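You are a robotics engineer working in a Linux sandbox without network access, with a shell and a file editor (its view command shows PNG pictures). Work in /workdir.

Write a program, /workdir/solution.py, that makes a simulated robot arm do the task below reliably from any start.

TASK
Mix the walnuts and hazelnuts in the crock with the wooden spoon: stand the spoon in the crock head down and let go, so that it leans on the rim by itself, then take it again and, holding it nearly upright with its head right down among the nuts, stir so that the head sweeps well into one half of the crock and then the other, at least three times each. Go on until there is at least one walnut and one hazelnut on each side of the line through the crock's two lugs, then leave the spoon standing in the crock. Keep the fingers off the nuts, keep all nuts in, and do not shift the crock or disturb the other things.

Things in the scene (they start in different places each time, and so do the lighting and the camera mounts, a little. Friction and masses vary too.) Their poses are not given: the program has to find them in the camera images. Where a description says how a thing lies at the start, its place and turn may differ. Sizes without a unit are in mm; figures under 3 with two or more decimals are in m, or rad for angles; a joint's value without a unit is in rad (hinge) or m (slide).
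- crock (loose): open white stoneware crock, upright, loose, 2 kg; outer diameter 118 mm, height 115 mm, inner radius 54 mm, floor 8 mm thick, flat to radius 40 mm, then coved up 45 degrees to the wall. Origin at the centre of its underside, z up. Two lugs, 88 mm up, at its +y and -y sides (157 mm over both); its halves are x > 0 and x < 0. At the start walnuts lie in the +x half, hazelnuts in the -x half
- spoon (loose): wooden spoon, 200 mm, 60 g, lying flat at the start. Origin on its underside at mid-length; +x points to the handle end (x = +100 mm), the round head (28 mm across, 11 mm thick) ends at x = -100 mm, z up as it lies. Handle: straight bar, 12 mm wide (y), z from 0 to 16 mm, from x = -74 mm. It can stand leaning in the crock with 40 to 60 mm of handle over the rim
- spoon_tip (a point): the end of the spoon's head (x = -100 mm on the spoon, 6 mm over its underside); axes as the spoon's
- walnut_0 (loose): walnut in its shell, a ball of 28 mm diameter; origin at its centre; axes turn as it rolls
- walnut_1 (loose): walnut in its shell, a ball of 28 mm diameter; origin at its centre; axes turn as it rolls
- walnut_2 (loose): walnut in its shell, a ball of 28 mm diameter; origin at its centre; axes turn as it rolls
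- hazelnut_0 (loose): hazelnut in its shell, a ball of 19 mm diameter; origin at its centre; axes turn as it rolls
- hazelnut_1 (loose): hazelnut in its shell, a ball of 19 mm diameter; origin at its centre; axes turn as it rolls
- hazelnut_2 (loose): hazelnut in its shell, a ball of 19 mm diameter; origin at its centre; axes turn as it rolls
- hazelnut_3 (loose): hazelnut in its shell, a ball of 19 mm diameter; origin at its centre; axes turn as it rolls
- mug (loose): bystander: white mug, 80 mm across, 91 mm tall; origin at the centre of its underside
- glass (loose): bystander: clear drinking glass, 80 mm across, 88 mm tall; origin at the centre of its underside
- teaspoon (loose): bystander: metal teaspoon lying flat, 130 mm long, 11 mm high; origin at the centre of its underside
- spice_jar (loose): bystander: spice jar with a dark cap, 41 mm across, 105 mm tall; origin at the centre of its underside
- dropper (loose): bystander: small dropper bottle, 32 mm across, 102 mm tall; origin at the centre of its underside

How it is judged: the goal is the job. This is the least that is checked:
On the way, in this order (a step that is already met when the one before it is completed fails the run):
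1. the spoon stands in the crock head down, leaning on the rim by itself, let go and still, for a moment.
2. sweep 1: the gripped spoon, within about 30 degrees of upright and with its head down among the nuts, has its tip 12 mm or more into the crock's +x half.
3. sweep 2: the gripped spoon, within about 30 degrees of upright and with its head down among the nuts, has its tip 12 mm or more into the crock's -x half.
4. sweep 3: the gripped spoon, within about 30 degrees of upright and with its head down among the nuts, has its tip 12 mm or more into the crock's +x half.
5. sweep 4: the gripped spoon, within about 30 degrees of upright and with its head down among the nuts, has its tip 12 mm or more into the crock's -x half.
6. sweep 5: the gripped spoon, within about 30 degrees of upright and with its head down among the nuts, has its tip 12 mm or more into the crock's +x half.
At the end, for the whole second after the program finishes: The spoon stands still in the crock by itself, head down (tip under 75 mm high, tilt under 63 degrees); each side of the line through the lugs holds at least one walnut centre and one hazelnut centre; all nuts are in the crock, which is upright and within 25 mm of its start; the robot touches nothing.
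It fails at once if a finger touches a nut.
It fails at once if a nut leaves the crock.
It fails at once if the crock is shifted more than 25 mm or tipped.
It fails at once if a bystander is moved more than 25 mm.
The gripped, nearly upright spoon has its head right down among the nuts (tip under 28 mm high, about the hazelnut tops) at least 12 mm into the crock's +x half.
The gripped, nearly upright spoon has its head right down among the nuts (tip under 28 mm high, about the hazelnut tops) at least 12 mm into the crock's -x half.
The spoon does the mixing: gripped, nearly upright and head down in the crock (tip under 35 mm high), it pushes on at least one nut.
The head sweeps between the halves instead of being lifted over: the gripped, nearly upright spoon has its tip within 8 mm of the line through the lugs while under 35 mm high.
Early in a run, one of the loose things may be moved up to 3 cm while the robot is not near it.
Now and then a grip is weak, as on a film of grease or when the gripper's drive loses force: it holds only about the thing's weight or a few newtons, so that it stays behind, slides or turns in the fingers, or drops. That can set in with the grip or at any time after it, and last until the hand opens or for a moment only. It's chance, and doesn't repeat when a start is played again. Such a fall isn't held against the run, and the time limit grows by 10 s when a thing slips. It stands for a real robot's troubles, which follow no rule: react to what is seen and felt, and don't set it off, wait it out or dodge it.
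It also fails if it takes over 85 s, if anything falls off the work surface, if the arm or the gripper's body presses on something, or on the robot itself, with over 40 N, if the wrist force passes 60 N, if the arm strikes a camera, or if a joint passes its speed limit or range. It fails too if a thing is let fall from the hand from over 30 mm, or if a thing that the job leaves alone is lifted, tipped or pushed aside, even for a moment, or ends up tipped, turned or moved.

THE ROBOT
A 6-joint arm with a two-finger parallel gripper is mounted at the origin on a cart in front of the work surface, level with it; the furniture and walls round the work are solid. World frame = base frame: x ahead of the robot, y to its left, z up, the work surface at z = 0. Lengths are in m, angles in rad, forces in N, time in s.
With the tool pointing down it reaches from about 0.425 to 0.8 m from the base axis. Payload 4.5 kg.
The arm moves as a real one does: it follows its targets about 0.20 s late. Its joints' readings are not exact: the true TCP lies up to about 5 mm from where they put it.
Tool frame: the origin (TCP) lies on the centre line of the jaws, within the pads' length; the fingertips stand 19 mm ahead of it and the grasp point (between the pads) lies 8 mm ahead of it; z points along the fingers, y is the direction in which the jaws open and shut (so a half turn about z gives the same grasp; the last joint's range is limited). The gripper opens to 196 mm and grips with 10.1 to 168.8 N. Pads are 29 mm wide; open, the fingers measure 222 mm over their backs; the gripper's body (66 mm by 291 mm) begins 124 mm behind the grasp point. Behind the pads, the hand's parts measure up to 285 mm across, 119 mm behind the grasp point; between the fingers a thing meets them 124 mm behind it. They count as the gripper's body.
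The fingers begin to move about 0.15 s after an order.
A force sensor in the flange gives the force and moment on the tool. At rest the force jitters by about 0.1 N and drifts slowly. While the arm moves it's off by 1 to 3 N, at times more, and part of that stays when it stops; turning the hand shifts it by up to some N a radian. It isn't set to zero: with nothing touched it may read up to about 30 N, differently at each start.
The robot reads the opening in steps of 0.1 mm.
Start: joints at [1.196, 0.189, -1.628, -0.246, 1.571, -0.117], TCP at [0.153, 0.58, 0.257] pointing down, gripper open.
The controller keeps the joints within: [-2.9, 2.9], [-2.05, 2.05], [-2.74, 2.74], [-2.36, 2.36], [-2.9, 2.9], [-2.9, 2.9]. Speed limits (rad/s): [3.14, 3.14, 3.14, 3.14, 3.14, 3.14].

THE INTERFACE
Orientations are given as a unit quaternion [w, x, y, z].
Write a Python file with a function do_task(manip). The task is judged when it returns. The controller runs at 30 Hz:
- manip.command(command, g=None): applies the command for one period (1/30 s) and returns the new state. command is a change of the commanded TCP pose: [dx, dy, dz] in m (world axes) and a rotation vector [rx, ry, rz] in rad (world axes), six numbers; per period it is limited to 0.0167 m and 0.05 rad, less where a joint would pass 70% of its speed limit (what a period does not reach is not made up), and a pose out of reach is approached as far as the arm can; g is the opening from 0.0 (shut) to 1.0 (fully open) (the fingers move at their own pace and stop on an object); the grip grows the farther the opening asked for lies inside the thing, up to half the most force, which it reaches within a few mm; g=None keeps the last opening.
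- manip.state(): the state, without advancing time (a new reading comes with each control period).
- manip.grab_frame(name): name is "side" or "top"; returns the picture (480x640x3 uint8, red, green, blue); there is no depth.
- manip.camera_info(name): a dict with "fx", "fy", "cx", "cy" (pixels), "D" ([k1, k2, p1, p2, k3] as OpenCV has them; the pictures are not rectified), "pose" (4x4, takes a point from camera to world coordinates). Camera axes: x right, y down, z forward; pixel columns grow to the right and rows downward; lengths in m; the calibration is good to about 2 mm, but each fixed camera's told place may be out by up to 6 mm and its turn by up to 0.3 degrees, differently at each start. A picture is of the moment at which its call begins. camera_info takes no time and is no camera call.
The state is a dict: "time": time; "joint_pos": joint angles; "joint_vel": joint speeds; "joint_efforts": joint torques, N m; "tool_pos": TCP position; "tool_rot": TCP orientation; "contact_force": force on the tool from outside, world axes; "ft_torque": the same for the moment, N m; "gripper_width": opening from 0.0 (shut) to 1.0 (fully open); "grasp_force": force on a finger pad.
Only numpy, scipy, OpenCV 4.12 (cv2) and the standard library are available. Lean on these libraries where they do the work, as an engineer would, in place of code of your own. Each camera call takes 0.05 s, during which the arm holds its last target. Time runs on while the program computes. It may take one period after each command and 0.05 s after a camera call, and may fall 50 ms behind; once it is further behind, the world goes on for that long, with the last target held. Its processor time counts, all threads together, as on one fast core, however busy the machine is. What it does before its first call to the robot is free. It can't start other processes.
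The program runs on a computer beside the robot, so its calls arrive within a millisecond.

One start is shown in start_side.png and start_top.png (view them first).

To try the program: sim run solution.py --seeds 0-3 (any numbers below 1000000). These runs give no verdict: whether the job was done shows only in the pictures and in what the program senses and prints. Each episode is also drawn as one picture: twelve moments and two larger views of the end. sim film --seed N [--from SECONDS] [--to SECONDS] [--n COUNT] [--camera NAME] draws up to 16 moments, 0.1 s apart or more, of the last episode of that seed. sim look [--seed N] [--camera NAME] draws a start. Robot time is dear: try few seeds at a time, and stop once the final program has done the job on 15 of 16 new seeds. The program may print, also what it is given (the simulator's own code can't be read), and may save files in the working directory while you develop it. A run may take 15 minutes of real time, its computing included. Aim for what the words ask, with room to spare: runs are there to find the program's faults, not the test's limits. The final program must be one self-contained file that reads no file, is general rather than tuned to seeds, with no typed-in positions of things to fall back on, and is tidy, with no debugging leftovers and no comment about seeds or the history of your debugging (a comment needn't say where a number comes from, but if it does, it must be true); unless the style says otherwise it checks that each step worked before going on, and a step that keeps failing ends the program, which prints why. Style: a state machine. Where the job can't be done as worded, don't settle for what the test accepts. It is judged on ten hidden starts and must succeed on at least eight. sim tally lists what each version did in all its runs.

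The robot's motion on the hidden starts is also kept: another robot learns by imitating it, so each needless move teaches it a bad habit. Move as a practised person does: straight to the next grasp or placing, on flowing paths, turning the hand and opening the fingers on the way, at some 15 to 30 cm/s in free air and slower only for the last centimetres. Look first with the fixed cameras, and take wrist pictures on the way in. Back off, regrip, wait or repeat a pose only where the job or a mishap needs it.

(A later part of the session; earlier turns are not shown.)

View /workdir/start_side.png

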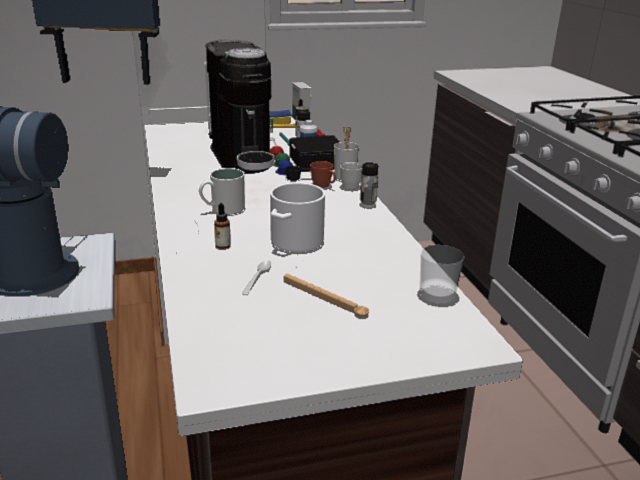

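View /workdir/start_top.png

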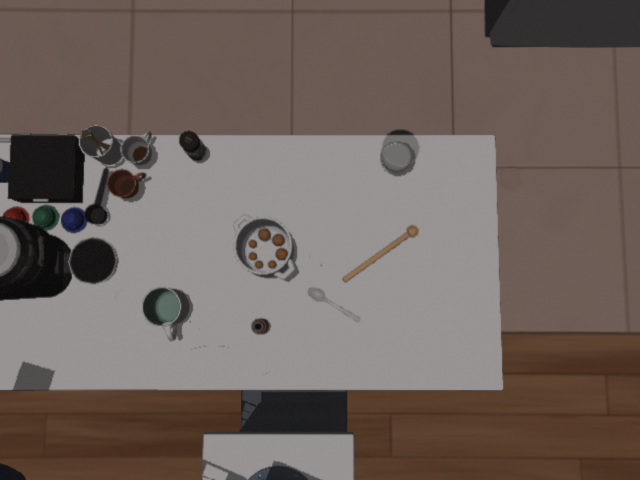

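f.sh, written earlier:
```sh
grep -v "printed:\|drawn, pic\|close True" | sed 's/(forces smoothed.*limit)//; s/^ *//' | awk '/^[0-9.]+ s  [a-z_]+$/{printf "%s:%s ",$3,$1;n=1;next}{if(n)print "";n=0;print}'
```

Call bash:
```json
{"restart": true}
```

```bash
cd /workdir; wc -l solution.py; python3 -c "import ast;ast.parse(open('solution.py').read());print('parses')"; grep -c "read_nuts" solution.py; grep -n "looks_mixed\|PLACEHOLDER\|functools\|print(" solution.py; awk 'length>120{print FNR": "length}' solution.py; ls dev/e19.py dev/i3.py; pgrep -af "sim run"; timeout 20 sim tally | tail -8
```

```text
1395 solution.py
parses
4
870:            print(f"{self.arm.time:5.1f} s  {name}")
1153:            print("the crock or the spoon is not to be seen")
1384:        print("the spoon is not to be seen")
1393:        print(f"done after {job.sweeps} sweeps; mm from the lugs' line: walnuts {walnuts}, hazelnuts {hazelnuts}")
1395:        print(f"stopped: {failure}")
dev/e19.py
dev/i3.py
version 22, dev/exp.py: 1 runs, on seeds 23; peak wrist force 20 N, highest fall 4 mm, largest shift of a thing to be left alone 8 mm
version 23, dev/exp.py: 1 runs, on seeds 24; peak wrist force 18 N, highest fall 56 mm, largest shift of a thing to be left alone 3 mm
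version 24, dev/exp.py: 1 runs, on seeds 25; peak wrist force 0 N, highest fall 0 mm, largest shift of a thing to be left alone 0 mm
version 25, dev/exp.py: 1 runs, on seeds 26; peak wrist force 8 N, highest fall 74 mm, largest shift of a thing to be left alone 2 mm
version 26, dev/exp.py: 2 runs, on seeds 21,25; peak wrist force 6 N, highest fall 2 mm, largest shift of a thing to be left alone 0 mm
version 27, dev/exp.py: 1 runs, on seeds 27; peak wrist force 54 N, highest fall 0 mm, largest shift of a thing to be left alone 0 mm
version 28, dev/exp.py: 1 runs, on seeds 28; peak wrist force 8 N, highest fall 0 mm, largest shift of a thing to be left alone 0 mm
The program as it stands hasn't run.
```

```bash
cd /workdir && cp solution.py dev/final_candidate.py && (setsid nohup sh -c 'for s in 200-203 204-207 208-211 212-215; do sim run solution.py --seeds $s; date; done' > val.log 2>&1 &) ; for i in $(seq 36); do sleep 5; grep -q "UTC" val.log && break; done; sh dev/f.sh < val.log
```

```text
bash: line 15: setsid: command not found
```

```bash
cd /workdir; timeout 170 sim run solution.py --seeds 200-203 > val1.log 2>&1; sh dev/f.sh < val1.log
```

```bash
cd /workdir && cat val1.log; ls -lt pics | head -5; timeout 15 sim tally | tail -3
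```

```text
total 59672
-rw-r--r-- 1 agent agent  719380 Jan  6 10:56 film_85_27.png
-rw-r--r-- 1 agent agent  675216 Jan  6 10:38 m2.png
-rw-r--r-- 1 agent agent  776624 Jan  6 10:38 film_84_25.png
-rw-r--r-- 1 agent agent  744872 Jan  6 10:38 film_84_21.png
version 27, dev/exp.py: 1 runs, on seeds 27; peak wrist force 54 N, highest fall 0 mm, largest shift of a thing to be left alone 0 mm
version 28, dev/exp.py: 1 runs, on seeds 28; peak wrist force 8 N, highest fall 0 mm, largest shift of a thing to be left alone 0 mm
version 29, solution.py as it stands: 4 runs, on seeds 200-203; peak wrist force 7 N, highest fall 2 mm, largest shift of a thing to be left alone 2 mm
```

```bash
cd /workdir && ls -lt pics | head -4; for s in 200 201 202 203; do (timeout 50 sim film --seed $s --n 4 --camera top > film$s.log 2>&1 &); done; for i in $(seq 25); do sleep 2; [ $(cat film20?.log | wc -l) -ge 4 ] && break; done; tail film20?.log
```

```text
total 59672
-rw-r--r-- 1 agent agent  719380 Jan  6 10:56 film_85_27.png
-rw-r--r-- 1 agent agent  675216 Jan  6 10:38 m2.png
-rw-r--r-- 1 agent agent  776624 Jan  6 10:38 film_84_25.png
==> film200.log <==
picture: /workdir/pics/part_6_200.png

==> film201.log <==
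picture: /workdir/pics/part_9_201.png

==> film202.log <==
picture: /workdir/pics/part_7_202.png

==> film203.log <==
picture: /workdir/pics/part_8_203.png
```

```bash
cd /workdir && (timeout 300 sim run solution.py --seeds 204 > val2.log 2>&1 &); python3 -c "
import cv2,numpy as np
I=[cv2.imread('pics/'+f) for f in ('part_6_200.png','part_9_201.png','part_7_202.png','part_8_203.png')];print([i.shape for i in I])
cv2.imwrite('pics/m.png',np.vstack([np.hstack(I[:2]),np.hstack(I[2:])]))"
```

View /workdir/pics/m.png

```text
[(900, 1200, 3), (900, 1200, 3), (900, 1200, 3), (900, 1200, 3)]
```

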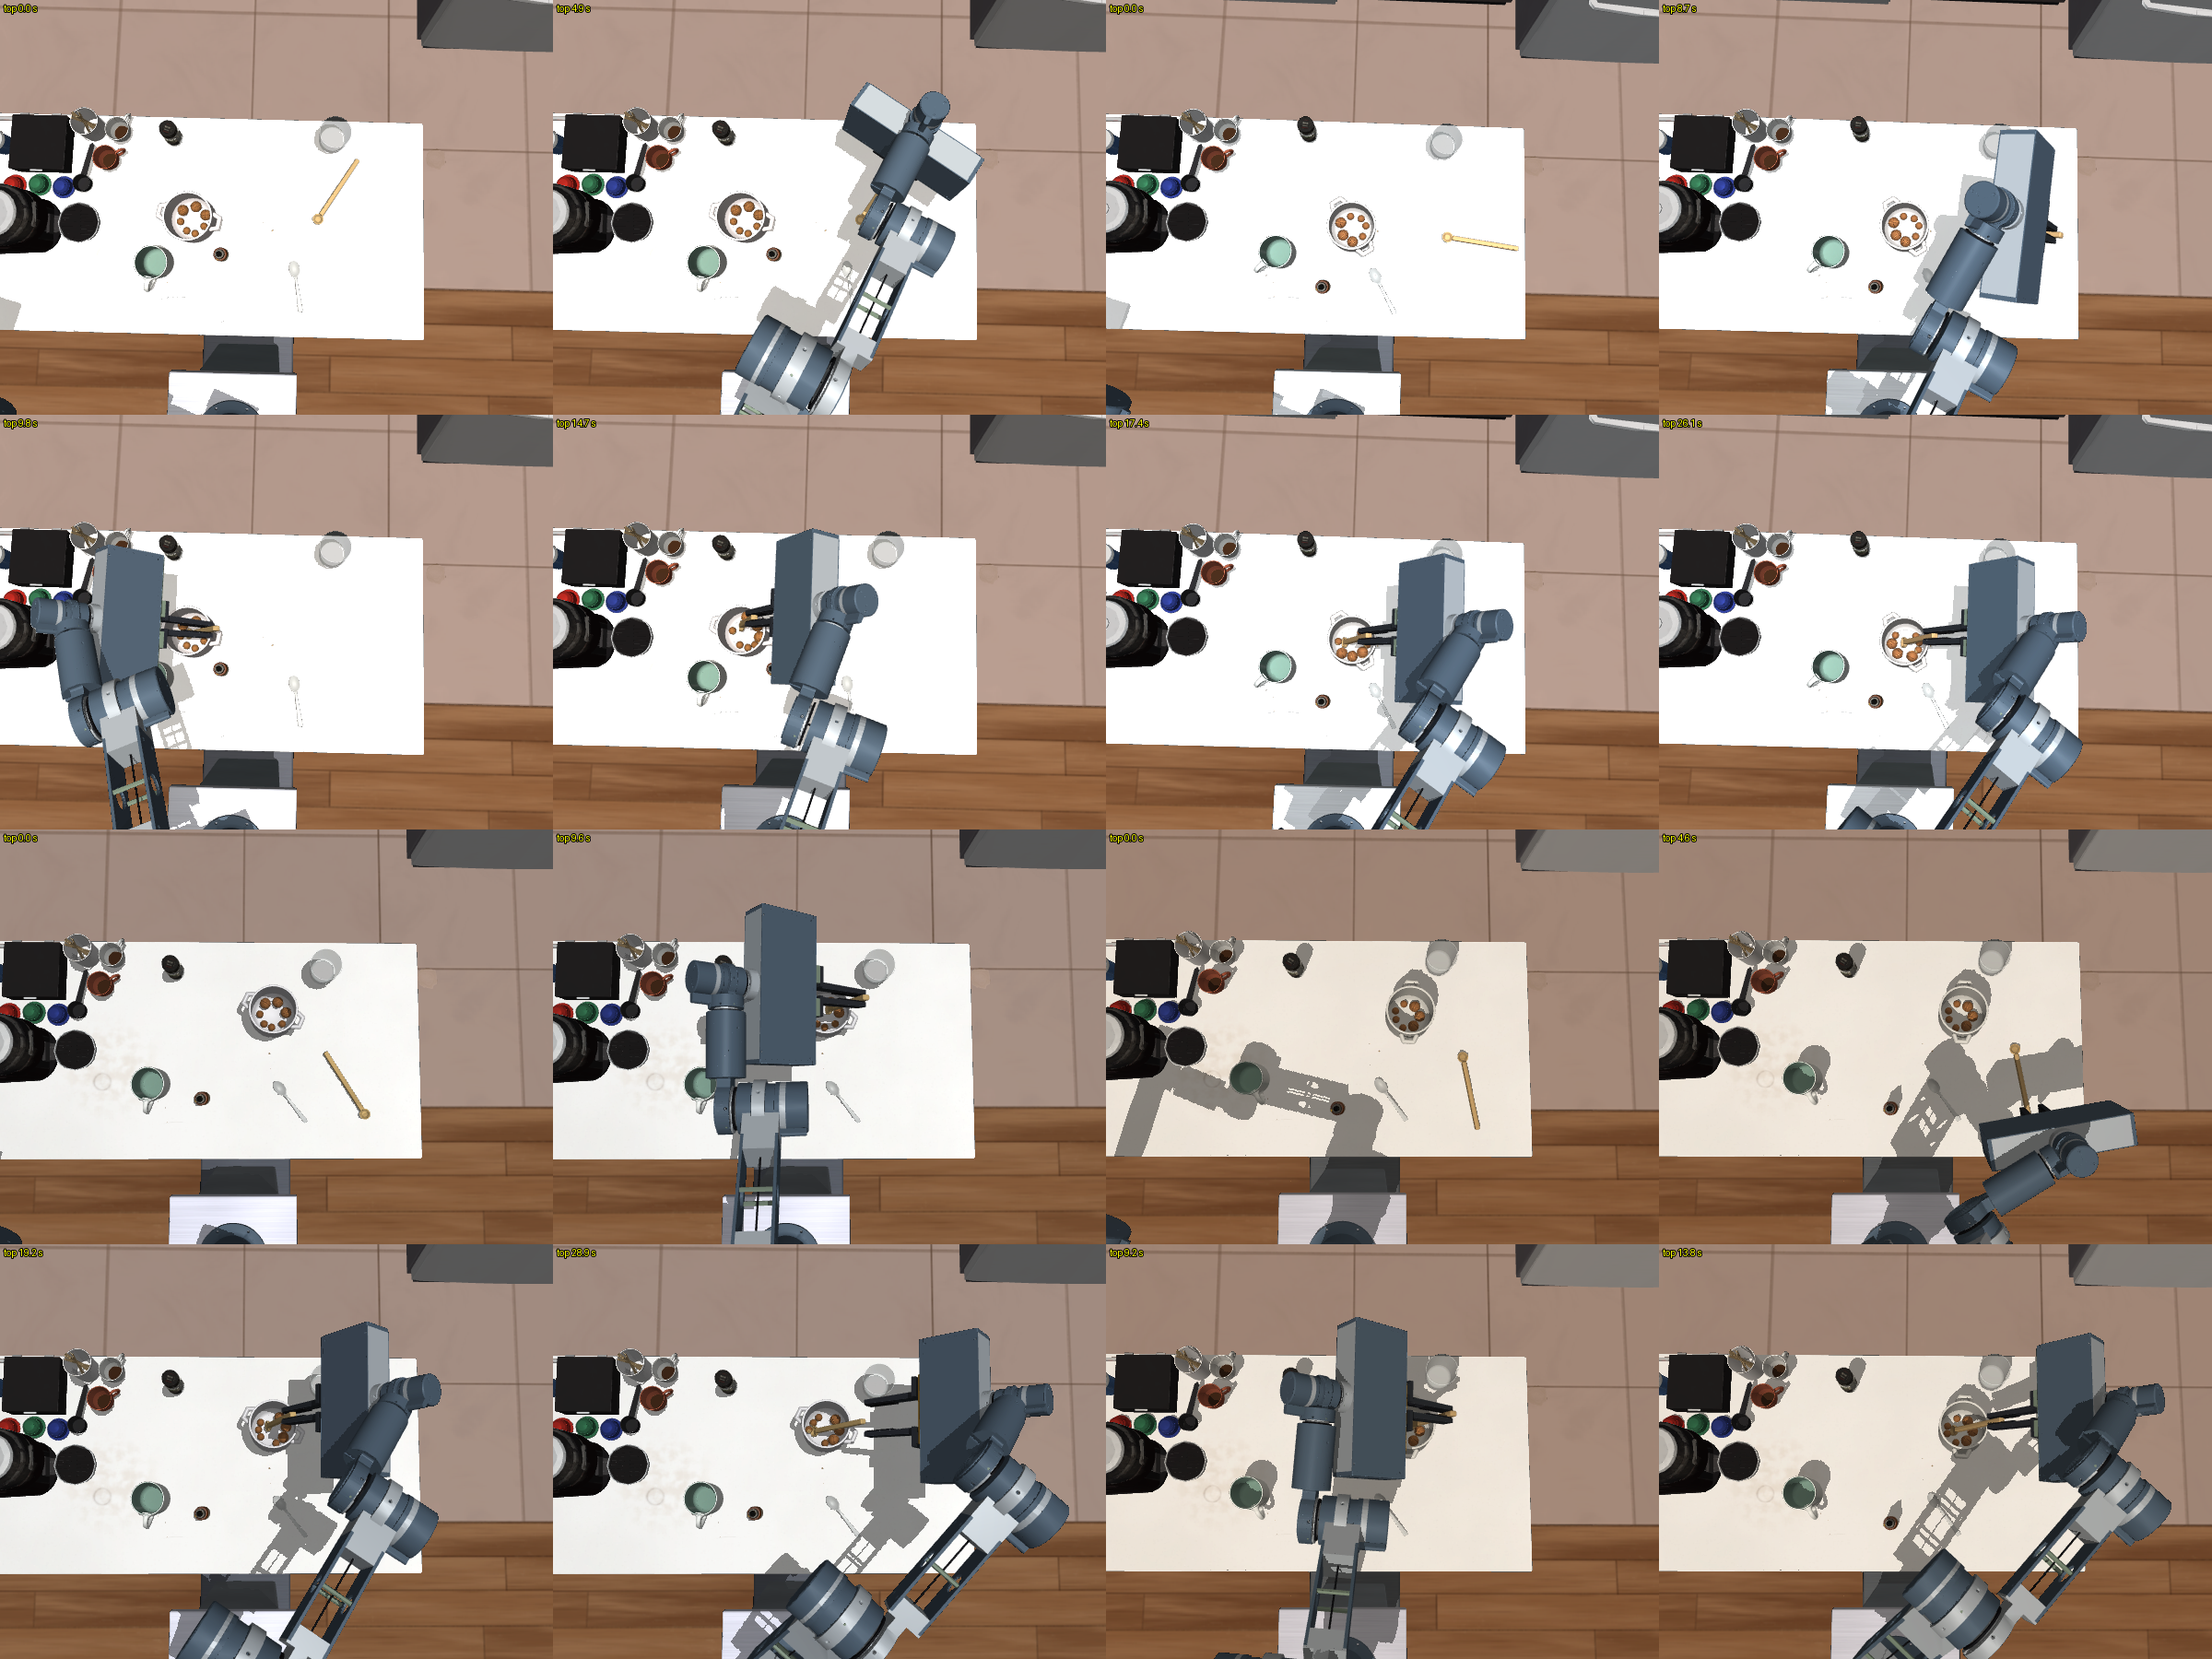

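```bash
cd /workdir && (timeout 340 sim run solution.py --seeds 200 > val3.log 2>&1 &); (timeout 340 sim run solution.py --seeds 203 > val4.log 2>&1 &); for i in $(seq 75); do sleep 2; [ $(cat val[234].log | grep -c "drawn") -ge 3 ] && break; done; cat val[234].log | sh dev/f.sh
```

View /workdir/pics/film_85_27.png

```text
seed 204: ran (29.15 s, 0.5 s of it while the program computed)
peaks : {'wrist_N': 2.96, 'joint_speed': 0.52}
look:0.0 pick:0.0 grasp:5.3 carry:5.7 set_down:8.9 let_go:10.4 retake:10.8 stir:13.9 set_down:25.7 let_go:26.3 withdraw:26.7 
done after 6 sweeps; mm from the lugs' line: walnuts [ 31 -17  11], hazelnuts [-31 -24  36  11]
1 run
```

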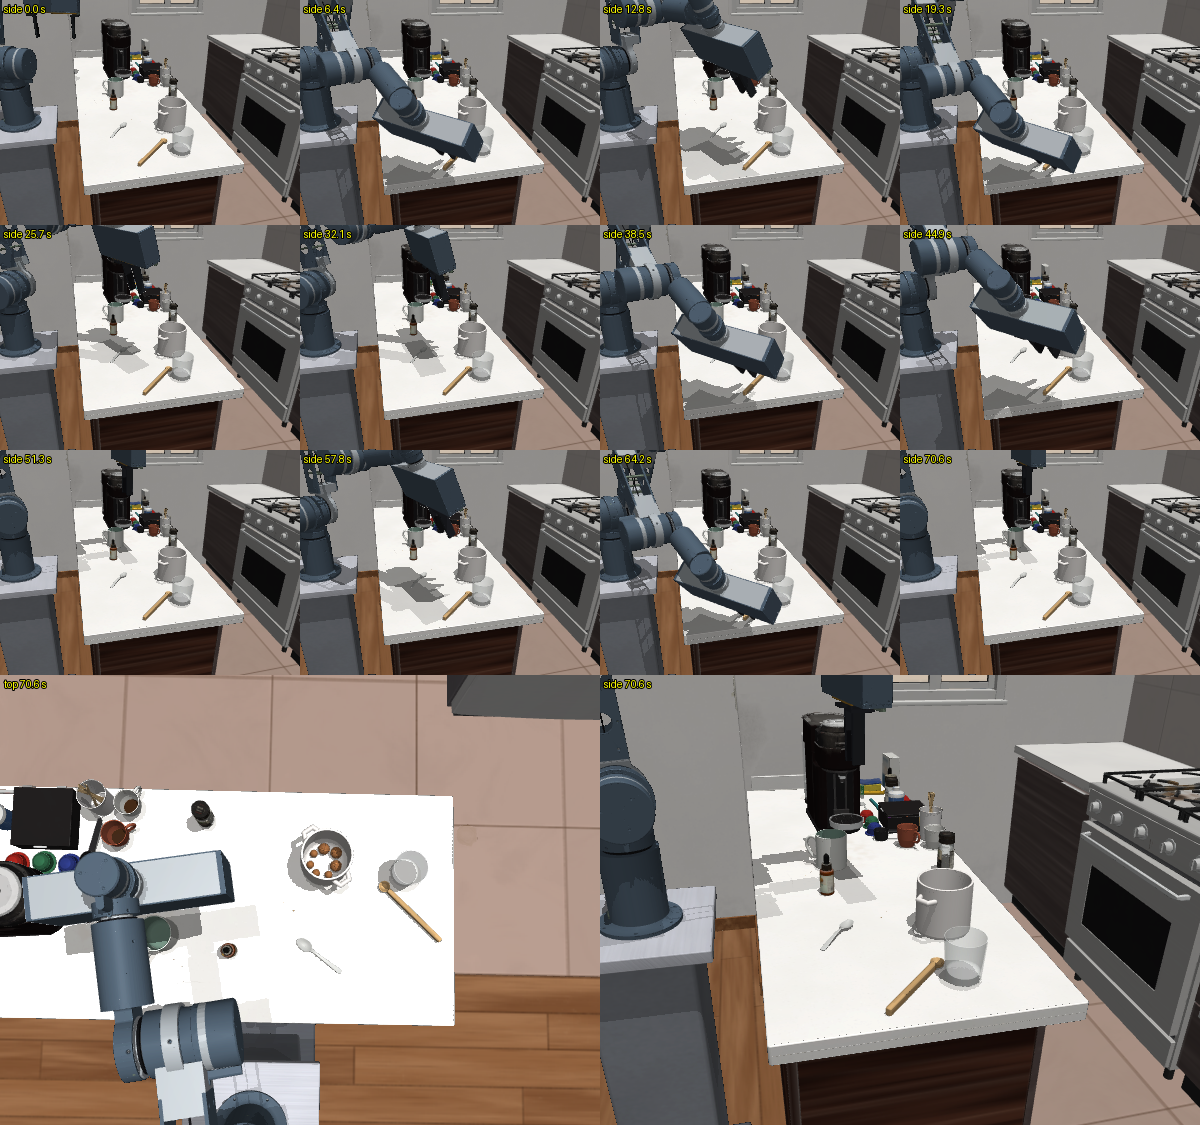

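```bash
cd /workdir && for i in $(seq 75); do [ $(cat val[34].log | grep -c "drawn") -ge 2 ] && break; sleep 2; done; cat val[34].log | sh dev/f.sh; cmp solution.py dev/final_candidate.py && echo unchanged; timeout 10 sim tally | tail -17 | cut -c1-170
```

```bash
cd /workdir && python3 -c "
import cv2,glob,numpy as np
F=[f for s in (200,203,204) for f in glob.glob('pics/film_*_%d.png'%s)];print(F)
cv2.imwrite('pics/m.png',np.hstack([cv2.resize(cv2.imread(f)[770:1010,140:420],None,fx=2.2,fy=2.2,interpolation=2) for f in F]))"
```

View /workdir/pics/m.png

```text
seed 200: ran (33.77 s, 0.53 s of it while the program computed)
peaks : {'wrist_N': 20.98, 'joint_speed': 0.49}
look:0.0 pick:0.0 grasp:5.7 carry:6.2 put_back:6.5 regrip:8.4 grasp:8.8 carry:9.3 set_down:11.8 let_go:13.2 retake:13.6 stir:16.5 set_down:30.5 let_go:31.1 withdraw:31.5 
done after 6 sweeps; mm from the lugs' line: walnuts [  1 -26  27], hazelnuts [-32  -1 -19  21]
1 run
seed 203: ran (29.32 s, 0.51 s of it while the program computed)
peaks : {'wrist_N': 3.09, 'joint_speed': 0.48}
look:0.0 pick:0.0 grasp:5.6 carry:6.0 set_down:8.7 let_go:10.1 retake:10.5 stir:13.4 set_down:25.9 let_go:26.5 withdraw:27.0 
done after 6 sweeps; mm from the lugs' line: walnuts [-14  12 -32], hazelnuts [ 31  36 -33  16]
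1 run
unchanged
versions 1-17: 66 runs
version 18, dev/exp.py: 6 runs, on seeds 20,125,132,138,164,166; peak wrist force 60 N, highest fall 2 mm, largest shift of a thing to be left alone 8 mm
version 19, dev/exp.py: 4 runs, on seeds 125,132,137,158; peak wrist force 12 N, highest fall 3 mm, largest shift of a thing to be left alone 5 mm
version 20, dev/exp.py: 1 runs, on seeds 21; peak wrist force 4 N, highest fall 2 mm, largest shift of a thing to be left alone 0 mm
version 21, dev/exp.py: 1 runs, on seeds 22; peak wrist force 8 N, highest fall 47 mm, largest shift of a thing to be left alone 3 mm
version 22, dev/exp.py: 1 runs, on seeds 23; peak wrist force 20 N, highest fall 4 mm, largest shift of a thing to be left alone 8 mm
version 23, dev/exp.py: 1 runs, on seeds 24; peak wrist force 18 N, highest fall 56 mm, largest shift of a thing to be left alone 3 mm
version 24, dev/exp.py: 1 runs, on seeds 25; peak wrist force 0 N, highest fall 0 mm, largest shift of a thing to be left alone 0 mm
version 25, dev/exp.py: 1 runs, on seeds 26; peak wrist force 8 N, highest fall 74 mm, largest shift of a thing to be left alone 2 mm
version 26, dev/exp.py: 2 runs, on seeds 21,25; peak wrist force 6 N, highest fall 2 mm, largest shift of a thing to be left alone 0 mm
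version 27, dev/exp.py: 1 runs, on seeds 27; peak wrist force 54 N, highest fall 0 mm, largest shift of a thing to be left alone 0 mm
version 28, dev/exp.py: 1 runs, on seeds 28; peak wrist force 8 N, highest fall 0 mm, largest shift of a thing to be left alone 0 mm
version 29, solution.py as it stands: 7 runs, on seeds 200-204; peak wrist force 21 N, highest fall 2 mm, largest shift of a thing to be left alone 8 mm
```

```text
['pics/film_92_200.png', 'pics/film_93_203.png', 'pics/film_91_204.png']
```

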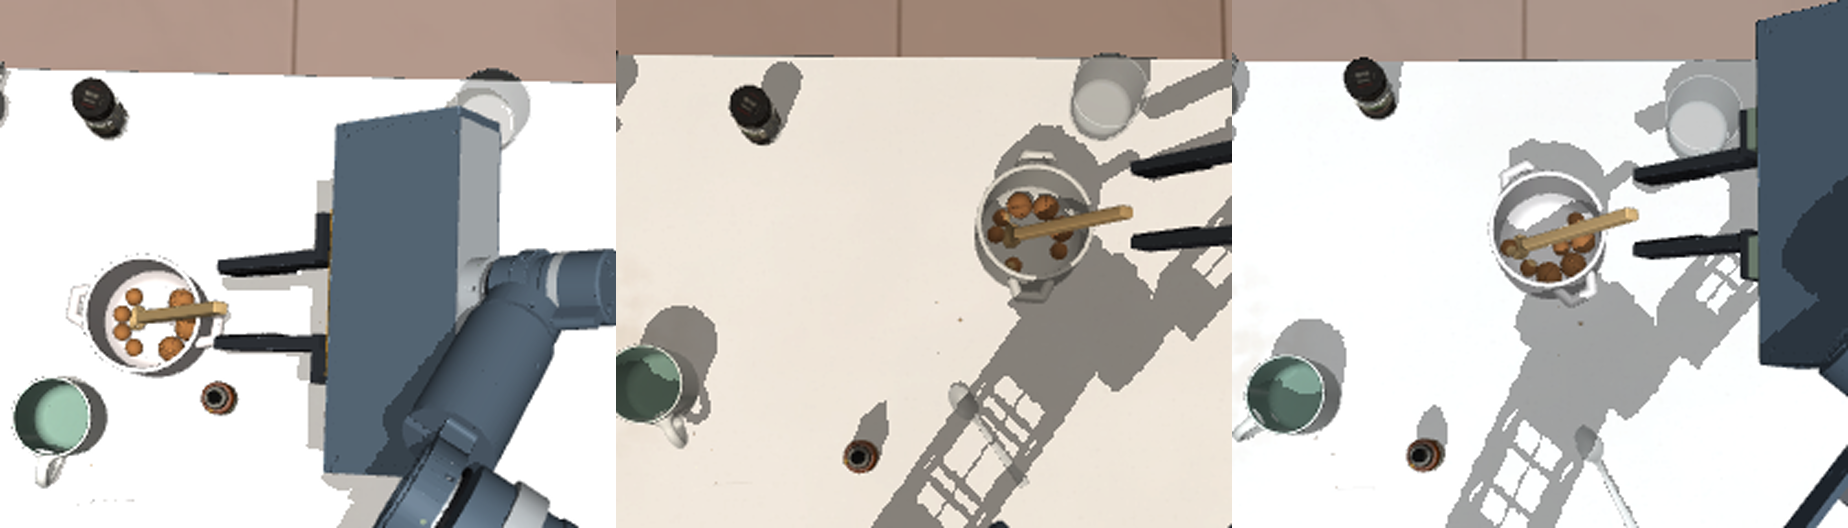

